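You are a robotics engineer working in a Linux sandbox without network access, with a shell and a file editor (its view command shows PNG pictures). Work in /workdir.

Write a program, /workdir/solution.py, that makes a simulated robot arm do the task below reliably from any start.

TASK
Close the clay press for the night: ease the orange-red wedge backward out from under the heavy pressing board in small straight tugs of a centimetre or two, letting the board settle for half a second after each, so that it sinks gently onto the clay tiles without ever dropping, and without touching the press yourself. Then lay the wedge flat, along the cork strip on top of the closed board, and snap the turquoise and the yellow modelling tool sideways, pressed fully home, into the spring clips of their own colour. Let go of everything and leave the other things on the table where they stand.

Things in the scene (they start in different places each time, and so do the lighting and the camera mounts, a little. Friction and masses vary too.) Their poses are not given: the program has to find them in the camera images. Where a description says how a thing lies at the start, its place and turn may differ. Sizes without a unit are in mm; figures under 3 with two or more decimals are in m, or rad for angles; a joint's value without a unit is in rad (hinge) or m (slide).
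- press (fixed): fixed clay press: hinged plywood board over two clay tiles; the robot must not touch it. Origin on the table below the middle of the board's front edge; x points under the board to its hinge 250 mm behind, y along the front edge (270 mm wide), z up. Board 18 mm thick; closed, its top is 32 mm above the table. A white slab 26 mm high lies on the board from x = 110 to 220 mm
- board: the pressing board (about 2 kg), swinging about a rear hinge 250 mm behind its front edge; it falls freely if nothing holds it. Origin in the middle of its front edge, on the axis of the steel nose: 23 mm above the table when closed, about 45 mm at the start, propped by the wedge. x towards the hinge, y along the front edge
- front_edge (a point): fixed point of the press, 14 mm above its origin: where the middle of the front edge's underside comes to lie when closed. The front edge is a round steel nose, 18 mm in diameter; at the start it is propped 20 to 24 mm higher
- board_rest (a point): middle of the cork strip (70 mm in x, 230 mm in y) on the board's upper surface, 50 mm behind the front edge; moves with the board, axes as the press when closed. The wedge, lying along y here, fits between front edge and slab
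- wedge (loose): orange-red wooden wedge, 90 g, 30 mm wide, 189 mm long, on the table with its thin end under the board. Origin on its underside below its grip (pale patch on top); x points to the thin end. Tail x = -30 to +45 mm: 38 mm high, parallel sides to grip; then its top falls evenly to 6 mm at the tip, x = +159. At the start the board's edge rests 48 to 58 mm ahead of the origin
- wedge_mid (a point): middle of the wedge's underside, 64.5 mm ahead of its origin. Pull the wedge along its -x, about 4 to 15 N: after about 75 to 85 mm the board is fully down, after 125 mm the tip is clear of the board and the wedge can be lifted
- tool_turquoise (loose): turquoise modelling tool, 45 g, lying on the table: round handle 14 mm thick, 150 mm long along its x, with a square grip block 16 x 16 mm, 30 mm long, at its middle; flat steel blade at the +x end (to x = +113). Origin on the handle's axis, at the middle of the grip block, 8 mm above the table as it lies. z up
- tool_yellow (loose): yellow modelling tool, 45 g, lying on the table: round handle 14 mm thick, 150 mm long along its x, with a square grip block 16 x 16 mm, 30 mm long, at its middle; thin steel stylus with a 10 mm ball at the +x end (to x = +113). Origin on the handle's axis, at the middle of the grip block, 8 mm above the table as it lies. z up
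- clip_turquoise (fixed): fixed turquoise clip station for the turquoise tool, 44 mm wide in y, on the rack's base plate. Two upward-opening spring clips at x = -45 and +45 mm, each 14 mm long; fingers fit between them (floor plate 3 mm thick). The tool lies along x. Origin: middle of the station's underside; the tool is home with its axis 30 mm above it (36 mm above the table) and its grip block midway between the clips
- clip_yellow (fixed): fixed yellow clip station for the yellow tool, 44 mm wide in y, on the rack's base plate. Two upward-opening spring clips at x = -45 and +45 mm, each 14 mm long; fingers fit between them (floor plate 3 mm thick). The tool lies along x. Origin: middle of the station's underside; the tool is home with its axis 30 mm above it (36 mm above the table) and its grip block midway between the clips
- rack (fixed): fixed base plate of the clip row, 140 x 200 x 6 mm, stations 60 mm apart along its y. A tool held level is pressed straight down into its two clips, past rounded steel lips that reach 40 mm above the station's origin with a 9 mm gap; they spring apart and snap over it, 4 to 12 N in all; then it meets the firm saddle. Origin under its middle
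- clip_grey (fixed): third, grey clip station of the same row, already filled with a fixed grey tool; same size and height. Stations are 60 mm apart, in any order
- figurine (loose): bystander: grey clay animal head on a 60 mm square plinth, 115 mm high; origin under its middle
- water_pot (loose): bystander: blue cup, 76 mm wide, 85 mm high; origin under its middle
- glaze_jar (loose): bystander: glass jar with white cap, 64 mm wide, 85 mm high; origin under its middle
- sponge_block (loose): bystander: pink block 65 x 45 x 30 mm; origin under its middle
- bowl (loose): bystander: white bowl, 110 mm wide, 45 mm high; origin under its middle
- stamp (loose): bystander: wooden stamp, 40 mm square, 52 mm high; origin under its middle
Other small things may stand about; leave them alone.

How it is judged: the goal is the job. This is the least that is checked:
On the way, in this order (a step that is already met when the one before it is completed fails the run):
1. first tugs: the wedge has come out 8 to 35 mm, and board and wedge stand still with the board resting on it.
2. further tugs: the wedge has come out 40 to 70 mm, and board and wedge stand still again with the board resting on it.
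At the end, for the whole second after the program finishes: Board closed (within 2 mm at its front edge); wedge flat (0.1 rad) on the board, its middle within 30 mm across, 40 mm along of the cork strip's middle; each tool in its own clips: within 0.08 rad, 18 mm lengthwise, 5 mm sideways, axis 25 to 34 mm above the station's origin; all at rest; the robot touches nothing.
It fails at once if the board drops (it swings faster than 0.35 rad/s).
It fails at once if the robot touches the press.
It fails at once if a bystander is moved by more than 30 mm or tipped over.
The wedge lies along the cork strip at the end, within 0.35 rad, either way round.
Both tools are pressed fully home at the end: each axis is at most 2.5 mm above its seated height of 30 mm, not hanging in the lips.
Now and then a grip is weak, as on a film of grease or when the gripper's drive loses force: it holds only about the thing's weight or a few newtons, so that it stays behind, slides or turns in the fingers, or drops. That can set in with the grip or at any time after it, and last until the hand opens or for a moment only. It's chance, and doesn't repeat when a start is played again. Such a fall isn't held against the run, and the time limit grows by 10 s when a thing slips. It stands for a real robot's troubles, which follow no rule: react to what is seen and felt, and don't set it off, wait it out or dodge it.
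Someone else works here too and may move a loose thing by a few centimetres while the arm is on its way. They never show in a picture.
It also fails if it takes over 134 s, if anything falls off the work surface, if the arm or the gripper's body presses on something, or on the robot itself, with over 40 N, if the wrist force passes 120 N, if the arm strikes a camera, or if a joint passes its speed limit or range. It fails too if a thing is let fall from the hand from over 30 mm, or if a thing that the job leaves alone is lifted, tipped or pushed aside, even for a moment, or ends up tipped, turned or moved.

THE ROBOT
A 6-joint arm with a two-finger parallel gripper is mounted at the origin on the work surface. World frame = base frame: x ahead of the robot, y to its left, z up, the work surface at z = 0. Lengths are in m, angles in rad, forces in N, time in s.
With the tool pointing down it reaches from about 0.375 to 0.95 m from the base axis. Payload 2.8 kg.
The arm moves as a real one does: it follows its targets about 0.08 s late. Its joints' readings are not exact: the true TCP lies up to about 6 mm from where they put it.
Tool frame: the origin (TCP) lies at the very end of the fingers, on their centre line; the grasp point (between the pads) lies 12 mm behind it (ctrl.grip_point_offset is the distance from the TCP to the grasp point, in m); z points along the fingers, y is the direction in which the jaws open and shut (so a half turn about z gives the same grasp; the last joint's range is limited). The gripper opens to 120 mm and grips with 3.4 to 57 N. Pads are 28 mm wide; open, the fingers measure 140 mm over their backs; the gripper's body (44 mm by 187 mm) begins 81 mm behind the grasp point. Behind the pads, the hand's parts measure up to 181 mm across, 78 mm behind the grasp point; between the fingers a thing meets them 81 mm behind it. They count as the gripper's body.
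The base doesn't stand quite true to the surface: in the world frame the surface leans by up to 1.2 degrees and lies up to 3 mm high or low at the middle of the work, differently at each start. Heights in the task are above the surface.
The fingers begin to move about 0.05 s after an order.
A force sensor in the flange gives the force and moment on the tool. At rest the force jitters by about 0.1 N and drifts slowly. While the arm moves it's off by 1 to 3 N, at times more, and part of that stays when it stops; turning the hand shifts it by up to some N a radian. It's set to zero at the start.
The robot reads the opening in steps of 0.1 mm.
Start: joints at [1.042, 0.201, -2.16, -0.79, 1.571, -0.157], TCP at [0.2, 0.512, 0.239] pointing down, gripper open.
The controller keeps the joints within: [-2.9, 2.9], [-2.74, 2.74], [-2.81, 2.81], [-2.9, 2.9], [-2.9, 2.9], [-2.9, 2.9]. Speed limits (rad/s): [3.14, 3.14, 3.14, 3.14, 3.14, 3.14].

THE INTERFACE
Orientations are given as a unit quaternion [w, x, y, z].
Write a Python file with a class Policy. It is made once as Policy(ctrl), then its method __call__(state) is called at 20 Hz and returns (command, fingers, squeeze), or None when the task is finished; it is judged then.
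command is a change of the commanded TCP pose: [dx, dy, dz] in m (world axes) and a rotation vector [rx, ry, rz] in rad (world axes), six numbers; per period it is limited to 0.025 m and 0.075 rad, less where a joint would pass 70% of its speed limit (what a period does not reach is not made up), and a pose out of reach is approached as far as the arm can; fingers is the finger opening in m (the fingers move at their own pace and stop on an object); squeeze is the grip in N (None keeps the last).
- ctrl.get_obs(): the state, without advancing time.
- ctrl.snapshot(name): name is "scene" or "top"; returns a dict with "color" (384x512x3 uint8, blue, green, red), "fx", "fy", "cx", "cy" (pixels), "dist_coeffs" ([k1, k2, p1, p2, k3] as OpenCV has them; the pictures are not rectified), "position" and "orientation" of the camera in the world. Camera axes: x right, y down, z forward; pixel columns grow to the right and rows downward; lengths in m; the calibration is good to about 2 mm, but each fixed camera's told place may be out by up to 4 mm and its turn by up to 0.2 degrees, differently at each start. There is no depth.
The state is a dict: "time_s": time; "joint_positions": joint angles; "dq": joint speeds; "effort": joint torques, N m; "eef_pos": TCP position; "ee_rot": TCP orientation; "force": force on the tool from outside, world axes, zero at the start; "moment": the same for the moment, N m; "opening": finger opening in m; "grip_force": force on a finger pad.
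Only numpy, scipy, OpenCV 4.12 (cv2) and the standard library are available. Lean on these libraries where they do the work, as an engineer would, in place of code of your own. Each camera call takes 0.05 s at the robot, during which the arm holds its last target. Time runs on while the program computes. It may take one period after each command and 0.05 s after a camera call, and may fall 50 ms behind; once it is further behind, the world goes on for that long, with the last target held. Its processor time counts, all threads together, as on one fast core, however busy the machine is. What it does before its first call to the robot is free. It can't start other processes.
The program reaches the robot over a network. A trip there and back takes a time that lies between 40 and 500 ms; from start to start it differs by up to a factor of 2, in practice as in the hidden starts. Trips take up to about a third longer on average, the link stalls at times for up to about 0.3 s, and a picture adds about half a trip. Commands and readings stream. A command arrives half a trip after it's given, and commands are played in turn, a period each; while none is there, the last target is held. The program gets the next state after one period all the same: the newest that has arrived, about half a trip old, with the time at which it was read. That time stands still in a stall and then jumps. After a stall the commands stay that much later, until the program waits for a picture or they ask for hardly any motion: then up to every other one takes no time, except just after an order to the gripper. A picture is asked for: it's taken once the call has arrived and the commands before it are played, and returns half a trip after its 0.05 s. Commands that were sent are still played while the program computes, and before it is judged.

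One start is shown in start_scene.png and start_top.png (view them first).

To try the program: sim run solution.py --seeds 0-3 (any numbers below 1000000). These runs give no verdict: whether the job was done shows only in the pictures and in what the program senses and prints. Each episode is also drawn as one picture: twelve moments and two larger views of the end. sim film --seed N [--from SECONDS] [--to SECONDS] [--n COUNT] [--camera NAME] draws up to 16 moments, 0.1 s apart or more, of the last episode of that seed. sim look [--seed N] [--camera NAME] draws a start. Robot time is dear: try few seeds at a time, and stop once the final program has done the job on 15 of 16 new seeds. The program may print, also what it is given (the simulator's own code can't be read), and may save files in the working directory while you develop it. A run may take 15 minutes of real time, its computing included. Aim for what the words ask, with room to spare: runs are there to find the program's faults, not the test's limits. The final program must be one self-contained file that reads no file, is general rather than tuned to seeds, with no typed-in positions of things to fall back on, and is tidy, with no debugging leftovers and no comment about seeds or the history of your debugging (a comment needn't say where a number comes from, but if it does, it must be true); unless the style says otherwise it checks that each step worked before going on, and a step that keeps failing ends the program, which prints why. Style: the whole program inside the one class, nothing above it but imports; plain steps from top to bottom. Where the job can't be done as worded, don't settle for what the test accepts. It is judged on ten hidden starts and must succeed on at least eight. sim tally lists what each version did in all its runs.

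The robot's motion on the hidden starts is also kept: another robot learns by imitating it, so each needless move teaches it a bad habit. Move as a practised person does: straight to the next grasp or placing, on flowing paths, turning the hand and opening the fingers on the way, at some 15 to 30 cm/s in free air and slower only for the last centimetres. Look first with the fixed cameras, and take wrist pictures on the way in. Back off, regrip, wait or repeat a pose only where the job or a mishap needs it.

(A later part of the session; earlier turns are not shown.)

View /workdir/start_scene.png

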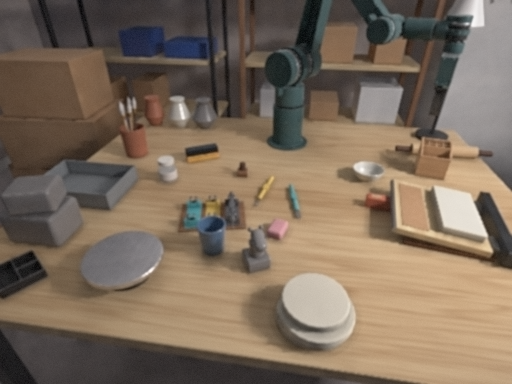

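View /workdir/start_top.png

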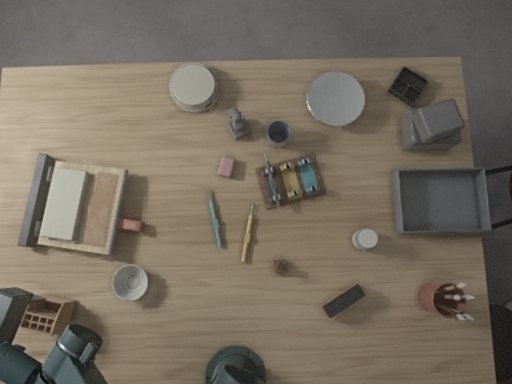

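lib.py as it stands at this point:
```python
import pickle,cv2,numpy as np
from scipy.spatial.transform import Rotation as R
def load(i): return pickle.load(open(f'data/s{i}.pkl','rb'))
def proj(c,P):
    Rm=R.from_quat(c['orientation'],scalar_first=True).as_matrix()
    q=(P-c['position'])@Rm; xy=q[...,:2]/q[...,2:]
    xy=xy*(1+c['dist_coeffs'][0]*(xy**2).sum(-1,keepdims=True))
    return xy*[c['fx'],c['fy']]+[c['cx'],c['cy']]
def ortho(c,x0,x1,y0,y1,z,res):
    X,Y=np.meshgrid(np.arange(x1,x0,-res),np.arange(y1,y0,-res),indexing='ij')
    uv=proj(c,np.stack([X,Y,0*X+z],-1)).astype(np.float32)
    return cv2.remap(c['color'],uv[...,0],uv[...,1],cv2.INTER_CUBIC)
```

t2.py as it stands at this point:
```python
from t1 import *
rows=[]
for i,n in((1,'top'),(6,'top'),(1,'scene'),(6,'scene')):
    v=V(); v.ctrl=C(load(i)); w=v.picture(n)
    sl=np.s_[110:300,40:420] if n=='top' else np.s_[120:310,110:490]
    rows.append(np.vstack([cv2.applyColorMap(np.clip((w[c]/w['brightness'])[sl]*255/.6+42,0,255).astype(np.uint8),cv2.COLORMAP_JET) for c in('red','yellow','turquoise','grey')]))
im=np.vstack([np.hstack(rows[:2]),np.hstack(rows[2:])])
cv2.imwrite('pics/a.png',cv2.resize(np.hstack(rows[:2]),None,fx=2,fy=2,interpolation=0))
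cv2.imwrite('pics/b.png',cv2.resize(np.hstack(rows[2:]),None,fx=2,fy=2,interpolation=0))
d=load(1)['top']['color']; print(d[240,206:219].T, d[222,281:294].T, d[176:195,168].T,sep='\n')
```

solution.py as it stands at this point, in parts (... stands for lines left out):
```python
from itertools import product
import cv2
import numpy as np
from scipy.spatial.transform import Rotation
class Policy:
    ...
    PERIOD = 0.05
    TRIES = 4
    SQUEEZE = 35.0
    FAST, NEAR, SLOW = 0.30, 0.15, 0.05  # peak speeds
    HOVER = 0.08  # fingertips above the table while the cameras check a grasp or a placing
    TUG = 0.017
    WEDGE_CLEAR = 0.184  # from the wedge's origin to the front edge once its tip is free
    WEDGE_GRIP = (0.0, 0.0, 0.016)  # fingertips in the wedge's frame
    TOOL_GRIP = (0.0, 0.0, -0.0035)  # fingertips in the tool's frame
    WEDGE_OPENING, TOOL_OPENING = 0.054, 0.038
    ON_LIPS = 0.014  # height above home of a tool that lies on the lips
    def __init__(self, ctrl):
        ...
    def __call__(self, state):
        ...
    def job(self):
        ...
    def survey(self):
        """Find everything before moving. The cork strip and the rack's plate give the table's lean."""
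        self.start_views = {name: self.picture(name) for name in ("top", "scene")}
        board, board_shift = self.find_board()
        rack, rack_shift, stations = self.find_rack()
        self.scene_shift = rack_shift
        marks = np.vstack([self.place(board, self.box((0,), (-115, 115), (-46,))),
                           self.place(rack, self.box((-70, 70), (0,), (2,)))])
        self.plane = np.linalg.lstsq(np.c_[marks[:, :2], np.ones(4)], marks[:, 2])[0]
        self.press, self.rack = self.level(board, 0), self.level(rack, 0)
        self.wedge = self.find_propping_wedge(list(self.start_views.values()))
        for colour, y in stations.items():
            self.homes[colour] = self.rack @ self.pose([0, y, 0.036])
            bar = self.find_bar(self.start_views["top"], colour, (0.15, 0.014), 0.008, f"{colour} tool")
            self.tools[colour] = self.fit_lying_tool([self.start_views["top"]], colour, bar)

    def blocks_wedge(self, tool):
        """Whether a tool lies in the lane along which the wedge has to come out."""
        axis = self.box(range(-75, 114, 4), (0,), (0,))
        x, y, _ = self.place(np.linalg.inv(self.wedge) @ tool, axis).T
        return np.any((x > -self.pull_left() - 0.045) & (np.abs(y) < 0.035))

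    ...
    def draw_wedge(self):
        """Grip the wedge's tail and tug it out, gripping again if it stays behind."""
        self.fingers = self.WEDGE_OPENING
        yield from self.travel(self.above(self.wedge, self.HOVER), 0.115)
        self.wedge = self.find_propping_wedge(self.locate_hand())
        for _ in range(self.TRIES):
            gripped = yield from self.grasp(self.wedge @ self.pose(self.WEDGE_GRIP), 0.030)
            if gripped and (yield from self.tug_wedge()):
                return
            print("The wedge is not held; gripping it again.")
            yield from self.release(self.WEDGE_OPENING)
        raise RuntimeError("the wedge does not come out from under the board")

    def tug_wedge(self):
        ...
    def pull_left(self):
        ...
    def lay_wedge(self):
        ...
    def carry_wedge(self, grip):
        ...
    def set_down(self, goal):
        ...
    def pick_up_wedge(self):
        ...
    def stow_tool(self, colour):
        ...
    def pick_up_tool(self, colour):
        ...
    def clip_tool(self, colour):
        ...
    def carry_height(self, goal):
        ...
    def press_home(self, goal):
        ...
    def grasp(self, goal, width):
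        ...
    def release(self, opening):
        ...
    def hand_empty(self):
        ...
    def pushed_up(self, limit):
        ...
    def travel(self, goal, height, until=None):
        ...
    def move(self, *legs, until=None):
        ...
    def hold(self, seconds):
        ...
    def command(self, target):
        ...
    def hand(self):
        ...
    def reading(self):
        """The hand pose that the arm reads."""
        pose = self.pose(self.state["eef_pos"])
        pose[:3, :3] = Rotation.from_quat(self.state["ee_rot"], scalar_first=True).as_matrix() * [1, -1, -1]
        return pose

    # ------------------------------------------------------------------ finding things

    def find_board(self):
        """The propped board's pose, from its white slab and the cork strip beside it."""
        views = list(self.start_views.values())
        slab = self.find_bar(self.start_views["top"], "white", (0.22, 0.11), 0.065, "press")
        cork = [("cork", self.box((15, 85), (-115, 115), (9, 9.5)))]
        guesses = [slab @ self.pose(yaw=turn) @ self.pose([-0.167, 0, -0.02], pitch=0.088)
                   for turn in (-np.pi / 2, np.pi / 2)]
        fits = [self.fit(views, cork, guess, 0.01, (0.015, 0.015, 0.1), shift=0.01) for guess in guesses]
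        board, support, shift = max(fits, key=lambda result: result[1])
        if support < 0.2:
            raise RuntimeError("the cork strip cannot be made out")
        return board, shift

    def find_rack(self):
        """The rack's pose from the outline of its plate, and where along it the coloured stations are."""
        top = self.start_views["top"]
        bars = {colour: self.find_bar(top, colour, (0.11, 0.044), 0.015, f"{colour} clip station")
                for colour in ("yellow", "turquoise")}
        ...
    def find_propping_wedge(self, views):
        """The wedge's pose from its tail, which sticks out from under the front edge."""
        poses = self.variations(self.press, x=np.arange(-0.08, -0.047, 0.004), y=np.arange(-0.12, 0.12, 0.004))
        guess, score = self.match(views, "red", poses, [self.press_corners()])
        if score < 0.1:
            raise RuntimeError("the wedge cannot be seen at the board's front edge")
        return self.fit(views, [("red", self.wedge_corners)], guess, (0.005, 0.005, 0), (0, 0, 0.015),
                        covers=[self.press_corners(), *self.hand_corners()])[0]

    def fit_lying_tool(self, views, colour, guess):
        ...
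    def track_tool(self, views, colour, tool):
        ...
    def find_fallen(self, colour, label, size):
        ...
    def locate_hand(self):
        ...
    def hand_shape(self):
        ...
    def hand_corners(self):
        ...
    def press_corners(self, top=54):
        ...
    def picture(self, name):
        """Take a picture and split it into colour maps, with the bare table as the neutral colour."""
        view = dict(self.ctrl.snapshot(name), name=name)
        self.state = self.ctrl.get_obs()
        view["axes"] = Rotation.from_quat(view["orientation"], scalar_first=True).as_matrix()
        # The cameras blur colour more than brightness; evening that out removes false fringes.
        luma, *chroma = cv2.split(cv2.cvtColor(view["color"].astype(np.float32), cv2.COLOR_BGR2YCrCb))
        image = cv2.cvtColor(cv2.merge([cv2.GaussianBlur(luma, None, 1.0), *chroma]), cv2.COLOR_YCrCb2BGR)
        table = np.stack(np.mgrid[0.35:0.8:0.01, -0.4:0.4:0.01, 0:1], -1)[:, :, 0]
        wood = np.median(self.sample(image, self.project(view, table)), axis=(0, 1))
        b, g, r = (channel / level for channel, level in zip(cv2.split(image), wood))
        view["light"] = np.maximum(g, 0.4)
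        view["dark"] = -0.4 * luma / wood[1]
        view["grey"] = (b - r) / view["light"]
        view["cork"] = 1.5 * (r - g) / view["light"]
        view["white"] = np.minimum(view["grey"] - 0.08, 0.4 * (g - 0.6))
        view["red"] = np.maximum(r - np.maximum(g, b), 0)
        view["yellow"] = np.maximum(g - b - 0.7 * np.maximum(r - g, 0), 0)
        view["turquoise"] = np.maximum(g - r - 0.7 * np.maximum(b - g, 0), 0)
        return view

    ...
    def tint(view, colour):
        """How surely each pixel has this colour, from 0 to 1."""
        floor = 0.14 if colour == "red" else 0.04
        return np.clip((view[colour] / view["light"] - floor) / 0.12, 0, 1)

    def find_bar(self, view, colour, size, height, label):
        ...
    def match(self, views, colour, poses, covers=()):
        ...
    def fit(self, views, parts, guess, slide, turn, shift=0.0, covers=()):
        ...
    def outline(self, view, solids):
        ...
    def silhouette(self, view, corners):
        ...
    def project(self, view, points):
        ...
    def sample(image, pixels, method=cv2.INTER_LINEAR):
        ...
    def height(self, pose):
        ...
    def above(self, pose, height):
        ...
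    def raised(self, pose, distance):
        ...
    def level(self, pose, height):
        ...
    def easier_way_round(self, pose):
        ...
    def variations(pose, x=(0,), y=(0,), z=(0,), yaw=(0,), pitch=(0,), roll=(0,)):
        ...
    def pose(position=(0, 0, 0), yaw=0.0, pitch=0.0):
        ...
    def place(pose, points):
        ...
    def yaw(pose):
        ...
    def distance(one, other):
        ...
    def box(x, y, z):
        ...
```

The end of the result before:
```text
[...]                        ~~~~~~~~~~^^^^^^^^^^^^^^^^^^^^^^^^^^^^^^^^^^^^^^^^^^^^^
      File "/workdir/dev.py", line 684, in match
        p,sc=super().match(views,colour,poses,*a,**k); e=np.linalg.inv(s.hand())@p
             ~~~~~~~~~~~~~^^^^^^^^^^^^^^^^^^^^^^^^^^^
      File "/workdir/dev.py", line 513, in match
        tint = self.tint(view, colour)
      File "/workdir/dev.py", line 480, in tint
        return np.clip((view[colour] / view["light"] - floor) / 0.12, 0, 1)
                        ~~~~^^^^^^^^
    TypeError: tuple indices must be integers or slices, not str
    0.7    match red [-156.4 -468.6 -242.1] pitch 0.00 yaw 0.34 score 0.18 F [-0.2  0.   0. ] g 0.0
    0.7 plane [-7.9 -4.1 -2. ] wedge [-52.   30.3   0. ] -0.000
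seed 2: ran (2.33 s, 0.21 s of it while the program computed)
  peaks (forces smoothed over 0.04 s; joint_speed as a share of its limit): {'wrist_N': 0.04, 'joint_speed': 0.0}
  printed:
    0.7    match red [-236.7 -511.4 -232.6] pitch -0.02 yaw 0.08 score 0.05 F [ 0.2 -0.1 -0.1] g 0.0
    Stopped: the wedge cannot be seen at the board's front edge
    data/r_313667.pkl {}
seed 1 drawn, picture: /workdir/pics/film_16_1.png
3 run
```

```bash
cd /workdir; python3 - <<'E'
s=open('solution.py').read()
s=s.replace("        self.wedge = self.find_propping_wedge(self.locate_hand())","        views = yield from self.locate_hand()\n        self.wedge = self.find_propping_wedge(views)")
s=s.replace('floor = 0.14 if colour == "red" else 0.04','floor = 0.08 if colour == "red" else 0.04')
open('solution.py','w').write(s)
E
cat > t5.py <<'E'
from lib import *; from solution import Policy; import time
np.set_printoptions(precision=1,suppress=True,linewidth=200)
class C:
    def __init__(s,d): s.d=d
    def snapshot(s,n): return s.d[n]
    def get_obs(s): return s.d['st']
class P(Policy):
    def match(s,*a,**k): r=super().match(*a,**k); s.sc.append(r[1]); return r
    def fit(s,*a,**k): r=super().fit(*a,**k); s.sc.append(r[1]); return r
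def mk(d):
    p=P(C(d)); p.sc=[]; p.state=d['st']; p.target=p.reading(); p.survey(); return p
if __name__=='__main__':
  ims=[]
  for i in range(12):
    p=mk(load(i)); e=np.linalg.inv(p.press)@p.wedge
    print(i,np.round(np.array(p.sc)*100),p.plane*1e3,e[:2,3]*1e3,'%.3f'%p.yaw(e),p.rack[:2,3]*1e3,[p.blocks_wedge(t)*1 for t in p.tools.values()])
    for c,t in p.tools.items():
        q=p.track_tool([p.start_views['scene']],c,t); e=np.linalg.inv(t)@q; p.target=t; print('    ',c,t[:2,3]*1e3,e[:2,3]*1e3,'%.2f %.2f'%(p.yaw(e),p.sc[-1]),p.carry_height(p.homes[c]))
    ims.append(np.vstack([(np.dstack([p.tint(v,c) for c in('turquoise','yellow','red')])*255).astype(np.uint8)[110:290] for v in p.start_views.values()]))
  cv2.imwrite('pics/a.png',np.vstack([np.hstack(ims[i:i+3]) for i in range(0,12,3)]))
E
python3 t5.py
```

View /workdir/pics/a.png

```text
0 [ 8. 54. 58. 19. 21. 29. 36. 43.] [11.3 13.   6.8] [-46.4   7.8] -0.003 [ 560.6 -233.6] [np.int64(0), np.int64(0)]
     yellow [438.8   3.2] [0. 0.] 0.00 0.91 0.08
     turquoise [551.9 -27.6] [ 0. -3.] 0.00 0.94 0.145
1 [13. 61. 31. 71. 28. 44. 18. 46.] [-7.9 -4.1 -2. ] [-52.2  30.6] 0.000 [ 540.7 -371.5] [np.int64(0), np.int64(0)]
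     yellow [423.   85.5] [3. 3.] -0.04 0.99 0.08
     turquoise [ 441.7 -162.8] [-3.  0.] 0.00 0.95 0.08
2 [ 9. 50. 31. 64. 20. 35. 17. 41.] [15.9 12.  -5.8] [-52.  -30.3] -0.000 [ 471.4 -379.9] [np.int64(0), np.int64(1)]
     yellow [ 587.5 -158.2] [ 7. -3.] 0.00 0.95 0.145
     turquoise [488.3   7.4] [-3. -7.] 0.00 0.94 0.08
3 [11. 57. 74. 44. 22. 36. 25. 49.] [ 22.1   0.6 -13.9] [-52.7  -4.3] 0.004 [ 496.1 -382.8] [np.int64(1), np.int64(0)]
     yellow [423.2  93.7] [ 3. -3.] 0.00 0.94 0.08
     turquoise [ 572.4 -188.2] [ 3. -3.] 0.00 0.94 0.08
4 [16. 45. 68. 36. 19. 31. 38. 45.] [ 4.1 -3.3  2.9] [-51.7  24. ] 0.002 [ 485.8 -260.7] [np.int64(0), np.int64(0)]
     yellow [491.7 -26.5] [0. 3.] 0.00 0.96 0.08
     turquoise [ 591.8 -116.1] [-3.  0.] 0.04 0.97 0.145
5 [11. 43. 42. 71. 23. 40. 15. 39.] [-2.9 15.3  1.9] [-50.6  -6. ] -0.002 [ 554.9 -370.9] [np.int64(1), np.int64(0)]
     yellow [455.   42.4] [3. 0.] -0.04 0.94 0.08
     turquoise [555.  -72.4] [-3.  3.] 0.04 0.97 0.08
Traceback (most recent call last):
  File "/workdir/t5.py", line 15, in <module>
    p=mk(load(i)); e=np.linalg.inv(p.press)@p.wedge
  File "/workdir/t5.py", line 11, in mk
    p=P(C(d)); p.sc=[]; p.state=d['st']; p.target=p.reading(); p.survey(); return p
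                                                               ~~~~~~~~^^
  File "/workdir/solution.py", line 75, in survey
    board, board_shift = self.find_board()
                         ~~~~~~~~~~~~~~~^^
  File "/workdir/solution.py", line 367, in find_board
    raise RuntimeError("the cork strip cannot be made out")
RuntimeError: the cork strip cannot be made out
```

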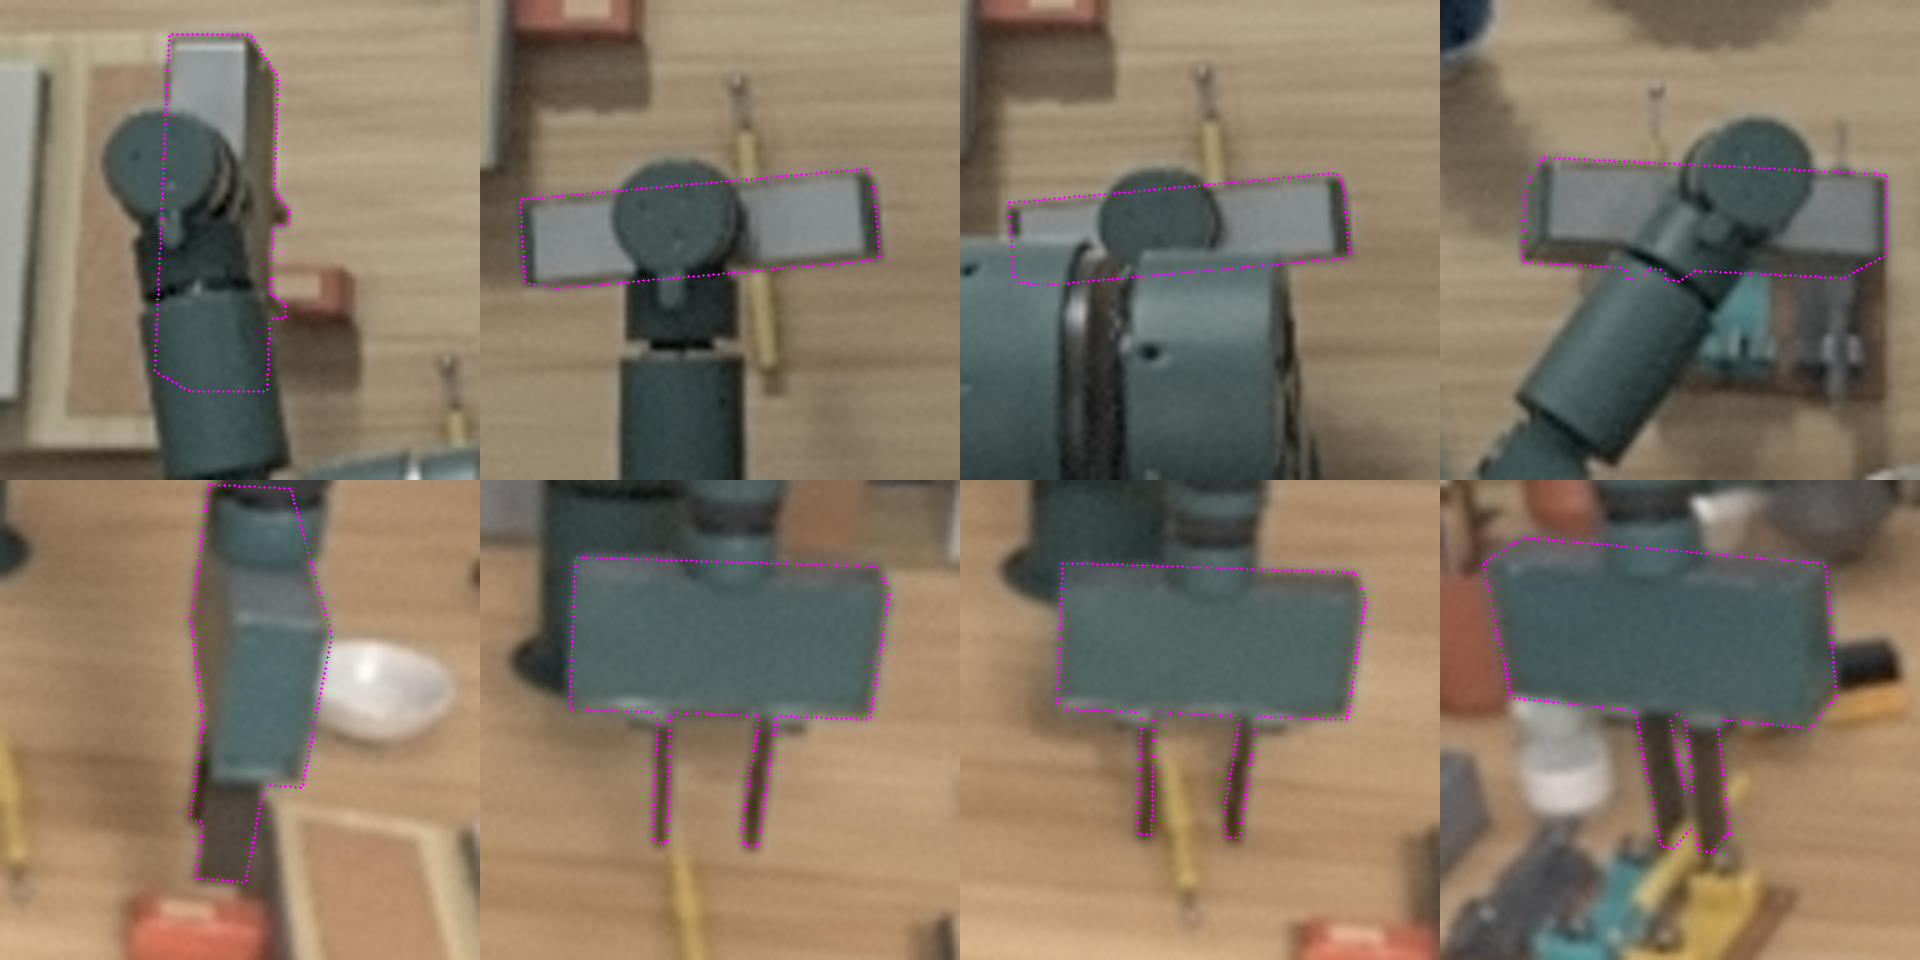

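```bash
cd /workdir; cat > t6.py <<'E'
from t5 import *
F=pickle.load(open('data/fits.pkl','rb')); ims=[]
for i in range(12):
    d=load(i); p=P(C(d)); v=p.picture('top'); b=p.find_bar(v,'white',(.22,.11),.065,'x'); e=np.linalg.inv(F[i]['board'][0])@b; u=p.project(v,b[:3,3]).astype(int)
    print(i,e[:2,3]*1e3,'%.2f'%p.yaw(e),v['grey'][u[1],u[0]],v['light'][u[1],u[0]]); ims.append((p.tint(v,'white')*255).astype(np.uint8))
cv2.imwrite('pics/a.png',np.vstack([np.hstack(ims[i:i+4]) for i in range(0,12,4)]))
E
python3 t6.py
```

View /workdir/pics/a.png

```text
0 [167.8   0.5] -1.62 0.27318606 1.5457404
1 [165.7   4.2] -1.60 0.29867348 1.2401705
2 [164.9  -0.8] -1.65 0.30554464 1.4128205
3 [163.7   3. ] -1.61 0.29139078 1.4121683
4 [162.  -2.] -1.63 0.27265733 1.4999033
5 [169.6  -3.5] -1.49 0.26386914 1.3866118
6 [-517.1 -427.9] 0.18 0.3243055 1.1970372
7 [162.7   0.6] -1.58 0.3099832 1.5456718
8 [162.4   0.9] -1.55 0.30250737 1.5033978
9 [170.9   6.1] -1.55 0.26504284 1.506973
10 [168.6  -3.3] -1.56 0.2810791 1.389201
11 [167.7  -1. ] -1.53 0.2883969 1.3576406
```

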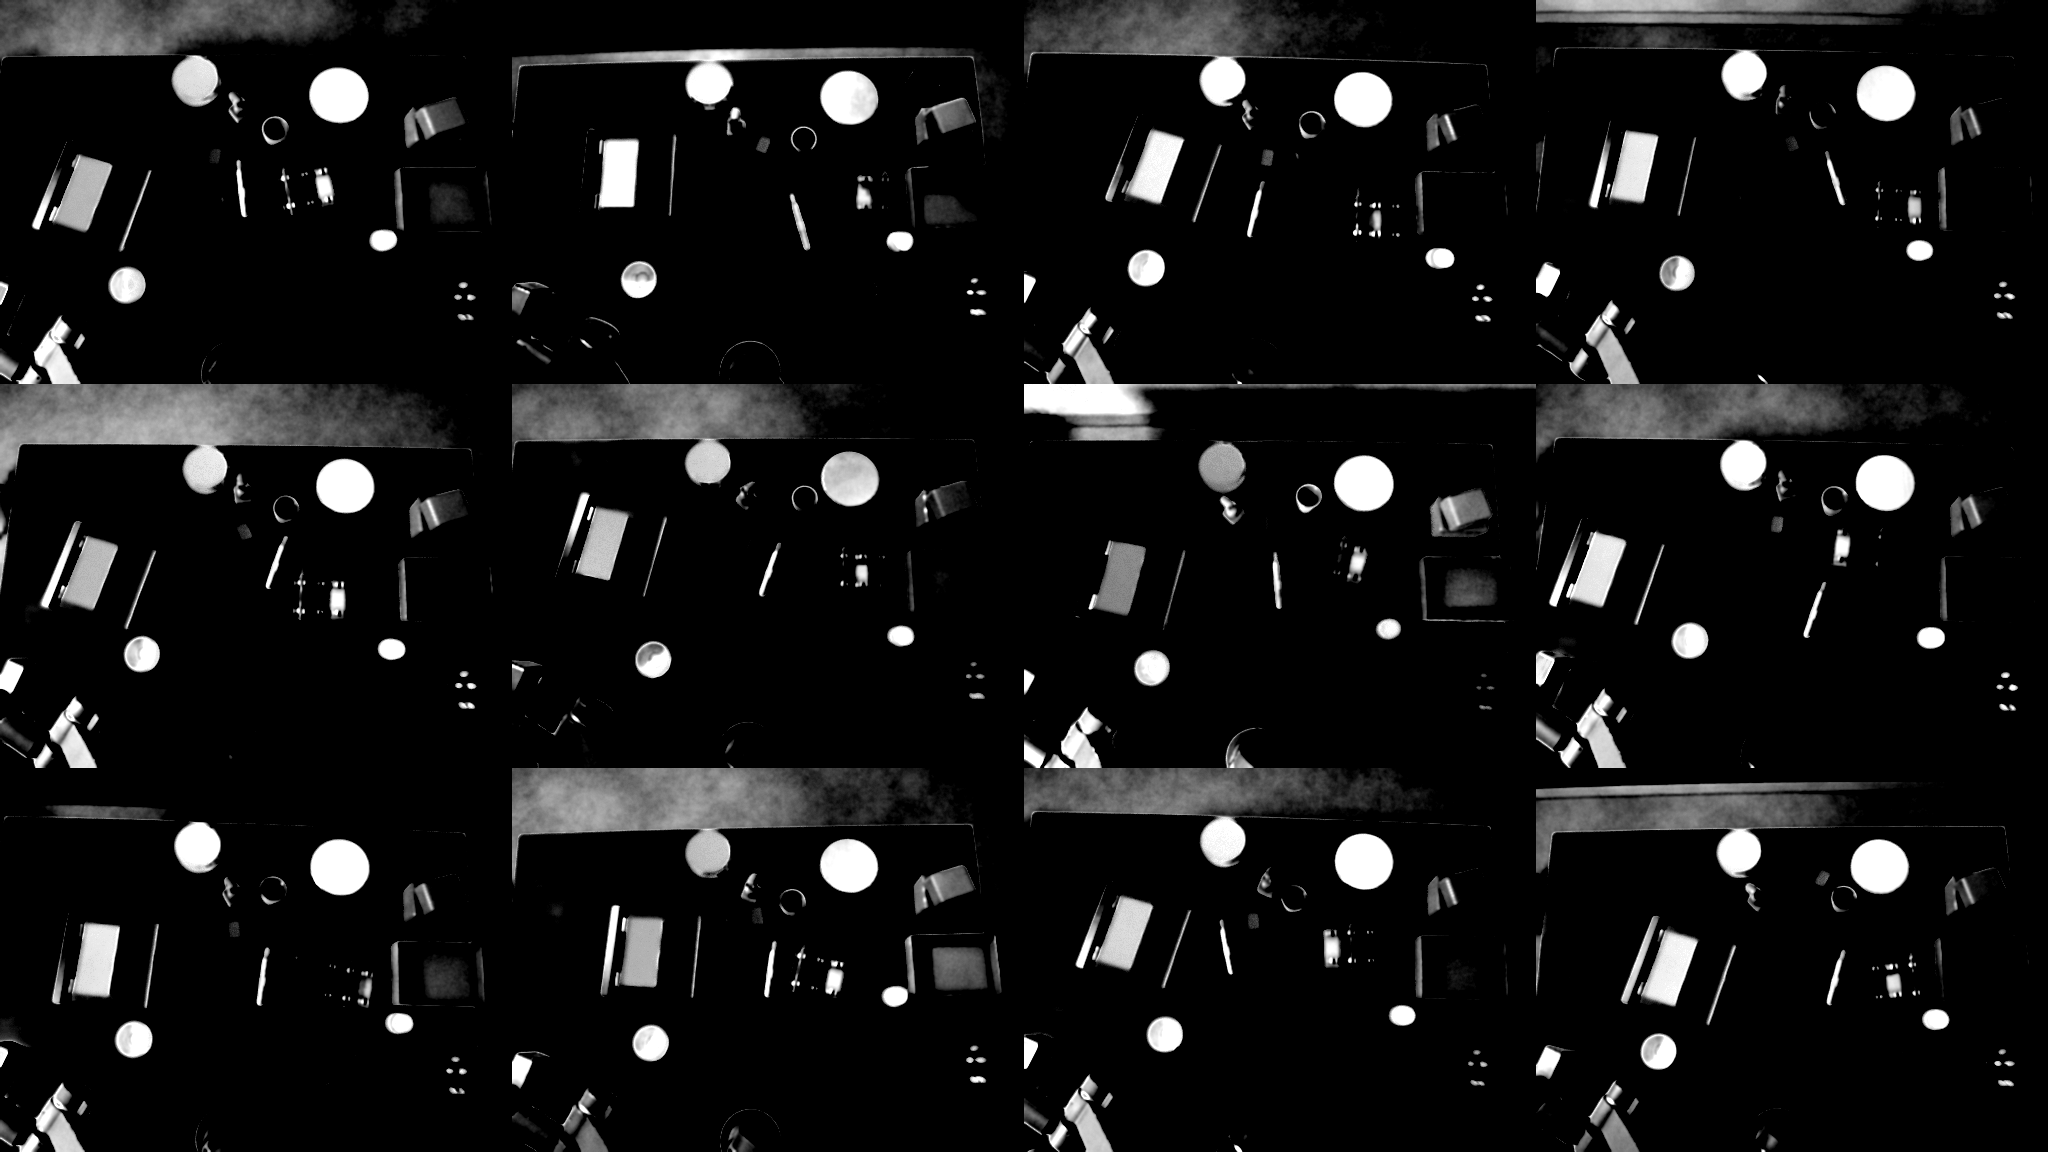

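```bash
cd /workdir; cat > ed.py <<'E'
class Ed:
    def __init__(s): s.t=open('solution.py').read()
    def r(s,a,b): assert s.t.count(a)==1,(s.t.count(a),a); s.t=s.t.replace(a,b)
    def f(s,name,new):
        import re
        a=s.t.index('    def %s('%name); m=re.search(r'\n\n    (def |@|# ---)',s.t[a:]); s.t=s.t[:a]+new.strip('\n')+s.t[a+m.start():]
    def w(s): open('solution.py','w').write(s.t)
E
python3 - <<'E'
from ed import *; e=Ed()
e.r('np.minimum(view["grey"] - 0.08, 0.4 * (g - 0.6))','np.minimum(2 * (view["grey"] - 0.1), 0.5 * (g - 0.65))')
e.f('find_bar','''
    def bars(self, view, colour, size, height, label):
        """Rough poses of bars of this colour, length and width within reach, the clearest first."""
        cell, half = 0.005, 150
        middle = np.array([0.55, 0, height])
        rows, columns = np.mgrid[-half:half + 1, -half:half + 1] * cell
        spots = middle + np.dstack([columns, rows, 0 * rows])
        plan = self.sample(self.tint(view, colour), self.project(view, spots))
        plan[(np.abs(columns) > 0.3) | (np.abs(rows) > 0.68)] = 0
        length, width = (2 * int(side / cell / 2) + 1 for side in size)
        for _ in range(self.TRIES):
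            found = []
            for yaw in np.arange(-np.pi / 2, np.pi / 2, 0.1):
                turned = cv2.warpAffine(plan, cv2.getRotationMatrix2D((half, half), np.degrees(yaw), 1), plan.shape)
                lines = cv2.blur(turned, (length, 1))
                flanks = np.maximum(np.roll(lines, width // 2 + 3, 0), np.roll(lines, -(width // 2 + 3), 0))
                _, score, _, spot = cv2.minMaxLoc(cv2.blur(cv2.blur(lines, (1, width)) - flanks, (5, 1)))
                x, y = (np.array(spot) - half) * cell
                found.append((self.pose(middle, yaw) @ self.pose([x, y, 0]), score))
            pose, score = max(found, key=lambda pair: pair[1])
            if score < 0.15:
                break
            yield pose
            plan[np.linalg.norm(spots - pose[:3, 3], axis=2) < size[0] / 2] = 0
        raise RuntimeError(f"the {label} cannot be seen")
''')
e.f('find_board','''
    def find_board(self):
        """The propped board's pose, from its white slab and the cork strip beside it."""
        views = list(self.start_views.values())
        cork = [("cork", self.box((15, 85), (-115, 115), (9, 9.5)))]
        for slab in self.bars(self.start_views["top"], "white", (0.22, 0.11), 0.065, "press"):
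            slabs = self.variations(slab, z=(-0.008, 0.008), yaw=(-np.pi / 2, np.pi / 2))
            fits = [self.fit(views, cork, guess, 0.01, (0.015, 0.015, 0.1), shift=0.01)
                    for guess in slabs @ self.pose([-0.167, 0, -0.02], pitch=0.088)]
            board, support, _ = max(fits, key=lambda result: result[1])
            if support > 0.25:
                return board
''')
e.r('board, board_shift = self.find_board()','board = self.find_board()')
e.r('''rack, rack_shift, stations = self.find_rack()
        self.scene_shift = rack_shift''','rack, self.scene_shift, stations = self.find_rack()')
import re
e.t=re.sub(r'self\.find_bar\((.*)\)\n',r'next(self.bars(\1))\n',e.t)
e.r('np.abs(y) < 0.035','np.abs(y) < 0.028'); e.r('if score < 0.1:','if score < 0.03:')
e.w()
E
python3 t5.py;(cat solution.py; echo VERB=1; cat devtail.py touchtail.py) > dev.py; sim run dev.py --seeds 0-1
```

View /workdir/pics/a.png

```text
0 [ 5. 54.  8. 55. 58. 19. 21. 29. 36. 41.] [13.5 13.4  5.7] [-46.5   7.4] -0.002 [ 560.6 -233.6] [np.int64(0), np.int64(0)]
     yellow [438.9   3.4] [0. 0.] 0.00 0.91 0.08
     turquoise [551.9 -27.6] [-0. -3.] 0.00 0.94 0.145
1 [ 8. 60. 13. 61. 31. 71. 28. 45. 19. 44.] [-8.  -3.9 -1.8] [-52.2  30.5] -0.000 [ 540.7 -371.5] [np.int64(0), np.int64(0)]
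     yellow [423.   85.5] [3. 3.] -0.04 0.99 0.08
     turquoise [ 441.6 -162.9] [-3.  0.] 0.00 0.95 0.08
2 [15. 50.  8. 51. 31. 64. 20. 32. 17. 40.] [15.3 12.5 -5.4] [-51.8 -30.2] -0.001 [ 471.4 -379.9] [np.int64(0), np.int64(1)]
     yellow [ 587.5 -158.2] [ 7. -3.] 0.00 0.95 0.145
     turquoise [488.5   7.3] [-3. -7.] 0.00 0.94 0.08
3 [ 9. 58. 11. 57. 74. 44. 22. 36. 26. 49.] [ 22.5   0.3 -14.2] [-52.7  -4.5] 0.005 [ 496.1 -382.8] [np.int64(1), np.int64(0)]
     yellow [423.3  93.7] [ 3. -3.] 0.00 0.94 0.08
     turquoise [ 572.5 -188.2] [ 3. -3.] 0.00 0.94 0.08
4 [12. 46.  9. 46. 68. 36. 19. 31. 38. 45.] [ 3.4 -3.3  3.3] [-51.7  24.1] 0.002 [ 485.8 -260.7] [np.int64(0), np.int64(0)]
     yellow [491.6 -26.6] [3. 3.] 0.00 0.95 0.08
     turquoise [ 591.9 -116.2] [-3. -0.] 0.04 0.97 0.145
5 [ 9. 44. 12. 44. 42. 71. 23. 41. 14. 42.] [-4.1 16.1  2.8] [-50.5  -5.9] -0.003 [ 554.9 -370.9] [np.int64(1), np.int64(0)]
     yellow [455.1  42.2] [6. 0.] -0.04 0.94 0.08
     turquoise [554.7 -72.3] [-3.  3.] 0.04 0.97 0.08
6 [ 7. 53.  8. 52. 50. 27. 33. 20. 44.] [-2.8  0.9  0.9] [-50.7  16.1] 0.000 [ 615.5 -264.4] [np.int64(0), np.int64(0)]
     yellow [562.7  78.2] [-13.  -3.] -0.04 0.72 0.145
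     turquoise [532.4 -65.1] [-3. -3.] 0.00 0.87 0.08
7 [ 8. 45.  8. 45. 57. 26. 22. 27. 21. 37.] [ 9.8 11.5 -0.8] [-44.8 -47.2] 0.001 [ 643.5 -268. ] [np.int64(0), np.int64(0)]
     yellow [607.2 -55.2] [-7.  0.] 0.04 0.94 0.145
     turquoise [ 433.3 -119.6] [-3.  0.] 0.00 0.92 0.145
8 [15. 53.  9. 52. 59. 30. 33. 19. 39.] [ 2.8 -9.3 -5.9] [-56.3  -4.3] 0.000 [ 481.  -372.3] [np.int64(0), np.int64(0)]
     yellow [ 464.9 -178.2] [-3.  0.] 0.04 0.92 0.08
     turquoise [ 487.1 -101.1] [-3. -3.] 0.00 0.92 0.08
9 [ 8. 52.  6. 52. 55. 37. 25. 35. 11. 39.] [  5.9 -10.9  -0.7] [-50.6  32.6] -0.004 [ 507.9 -223.6] [np.int64(1), np.int64(0)]
     yellow [609.8  28. ] [-1. -3.] -0.08 0.99 0.08
     turquoise [518.9 -70.9] [-3. -3.] 0.04 0.98 0.08
10 [ 8. 57.  7. 56. 53. 22. 30. 22. 36.] [-3.6  3.4  1.1] [-56.6  14.9] -0.002 [ 579.  -307.5] [np.int64(0), np.int64(1)]
     yellow [513.2 -98.2] [-0. -3.] 0.00 0.94 0.08
     turquoise [557.1  97.1] [-3. -3.] 0.00 0.87 0.145
11 [ 7. 48. 10. 48. 32. 70. 17. 37. 46. 41.] [  7.2 -11.1  -8.3] [-48.3 -38.7] 0.002 [ 478.6 -379.6] [np.int64(0), np.int64(0)]
     yellow [557.4 -54.8] [-0.  3.] 0.00 0.96 0.08
     turquoise [ 480.4 -188.8] [ 0. -0.] 0.04 0.96 0.08
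seed 0: stopped at 27.25 s: the program stopped with an error, or used up its computing time (27.25 s, 0.33 s of it while the program computed)
  peaks (forces smoothed over 0.04 s; joint_speed as a share of its limit): {'wrist_N': 9.11, 'joint_speed': 0.55}
  printed:
    Traceback (most recent call last):
      File "/workdir/dev.py", line 668, in __call__
        r=super().__call__(st)
      File "/workdir/dev.py", line 50, in __call__
        return next(self.steps, None)
      File "/workdir/dev.py", line 68, in job
        yield from self.stow_tool(colour)
      File "/workdir/dev.py", line 183, in stow_tool
        if (yield from self.pick_up_tool(colour)) and (yield from self.clip_tool(colour)):
            ^^^^^^^^^^^^^^^^^^^^^^^^^^^^^^^^^^^^
      File "/workdir/dev.py", line 197, in pick_up_tool
        seen = self.track_tool(views[:1], colour, tool)
                               ~~~~~^^^^
    TypeError: 'generator' object is not subscriptable
    0.8    match red [-137.7 -350.4 -219. ] pitch -0.02 yaw 0.04 score 0.21 F [-0.3 -0.6 -0.1] g 0.0
    0.8 plane [13.5 13.4  5.7] wedge [-46.5   7.4   0. ] -0.002
    4.3 offset [ 5.5 -0.9 13.8] sup 0.32 err [0. 0. 0.]
    4.3    match red [ -9.2   4.8 -98.5] pitch -0.00 yaw 0.00 score 0.21 F [0.1 0.1 0.2] g 0.0
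    7.2    match red [  0.  -0. -16.] pitch -0.00 yaw -0.00 score 0.25 F [ 0.4  1.9 -4. ] g 34.5
    8.6    match red [  0.  -0. -16.] pitch -0.00 yaw -0.00 score 0.36 F [-0.1  2.5 -1.7] g 34.5
    9.9    match red [  0.  -0. -16.] pitch -0.00 yaw -0.00 score 0.44 F [-0.5  0.2 -3.7] g 34.5
    11.2    match red [  2.  -0. -16.] pitch -0.00 yaw -0.00 score 0.53 F [-1.2  2.9  1.5] g 34.6
    12.6    match red [ 24.  -0. -16.] pitch -0.00 yaw -0.00 score 0.61 F [0.4 2.6 6.7] g 34.5
    The wedge is not held; gripping it again.
    15.8    match red [  0.  -0. -16.] pitch -0.00 yaw -0.00 score 0.55 F [-0.1  0.8 -0.7] g 34.6
    17.3    match red [  0.   0. -16.] pitch -0.00 yaw -0.00 score 0.58 F [-0.2  1.3  3.7] g 34.7
    18.6    match red [  0.   0. -16.] pitch -0.00 yaw -0.00 score 0.58 F [0.3 2.7 6.8] g 34.7
    20.0    match red [  0.  -0. -16.] pitch -0.00 yaw -0.00 score 0.55 F [1.  3.5 8.8] g 34.7
    21.0    match red [ -0.8  -0.  -16. ] pitch 0.05 yaw -0.00 score 0.53 F [-0.8  0.8 -1. ] g 34.6
    24.9 set True [-0.8 -0.8 -2.8]
seed 1: stopped at 22.24 s: the program stopped with an error, or used up its computing time (22.24 s, 0.42 s of it while the program computed)
  peaks (forces smoothed over 0.04 s; joint_speed as a share of its limit): {'wrist_N': 15.41, 'joint_speed': 0.53}
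  printed:
    Traceback (most recent call last):
      File "/workdir/dev.py", line 668, in __call__
        r=super().__call__(st)
      File "/workdir/dev.py", line 50, in __call__
        return next(self.steps, None)
      File "/workdir/dev.py", line 68, in job
        yield from self.stow_tool(colour)
      File "/workdir/dev.py", line 183, in stow_tool
        if (yield from self.pick_up_tool(colour)) and (yield from self.clip_tool(colour)):
            ^^^^^^^^^^^^^^^^^^^^^^^^^^^^^^^^^^^^
      File "/workdir/dev.py", line 197, in pick_up_tool
        seen = self.track_tool(views[:1], colour, tool)
                               ~~~~~^^^^
    TypeError: 'generator' object is not subscriptable
    0.7    match red [-161.6 -466.3 -242. ] pitch 0.00 yaw 0.34 score 0.28 F [-0.2  0.   0. ] g 0.0
    0.7 plane [-8.  -3.9 -1.8] wedge [-52.2  30.5   0.1] -0.000
    4.8 offset [2.5 7.9 3. ] sup 0.46 err [0. 0. 0.]
    4.8    match red [-12.9   7.7 -85.9] pitch 0.00 yaw 0.00 score 0.22 F [1. 2. 0.] g 0.0
    7.5    match red [  0.  -0. -16.] pitch -0.00 yaw 0.00 score 0.31 F [1.4 5.8 6.8] g 34.9
    8.8    match red [  0.   0. -16.] pitch -0.00 yaw 0.00 score 0.43 F [ 2.1  7.3 12.1] g 34.9
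    9.9    match red [  0.  -0. -16.] pitch -0.00 yaw 0.00 score 0.53 F [ 1.6  8.  12.9] g 35.0
    11.2    match red [  0.   0. -16.] pitch -0.00 yaw 0.00 score 0.60 F [ 2.2  7.7 12.5] g 35.0
    12.4    match red [  0.  -0. -16.] pitch -0.00 yaw 0.00 score 0.66 F [ 2.1  5.1 11.8] g 34.8
    13.6    match red [  0.   0. -16.] pitch -0.00 yaw 0.00 score 0.71 F [ 1.9  5.2 12. ] g 34.8
    14.8    match red [  0.  -0. -16.] pitch -0.00 yaw 0.00 score 0.75 F [ 1.6  5.4 11.6] g 34.8
    16.1    match red [  0.  -0. -16.] pitch -0.00 yaw 0.00 score 0.75 F [ 1.7  5.2 11.6] g 34.8
    17.1    match red [ -0.8   0.  -16. ] pitch 0.05 yaw -0.00 score 0.76 F [ 1.1  1.3 -1.3] g 34.8
    20.5 set True [ 0.6  0.1 -0.3]
seed 0 drawn, picture: /workdir/pics/film_18_0.png
seed 1 drawn, picture: /workdir/pics/film_18_1.png
2 run
```

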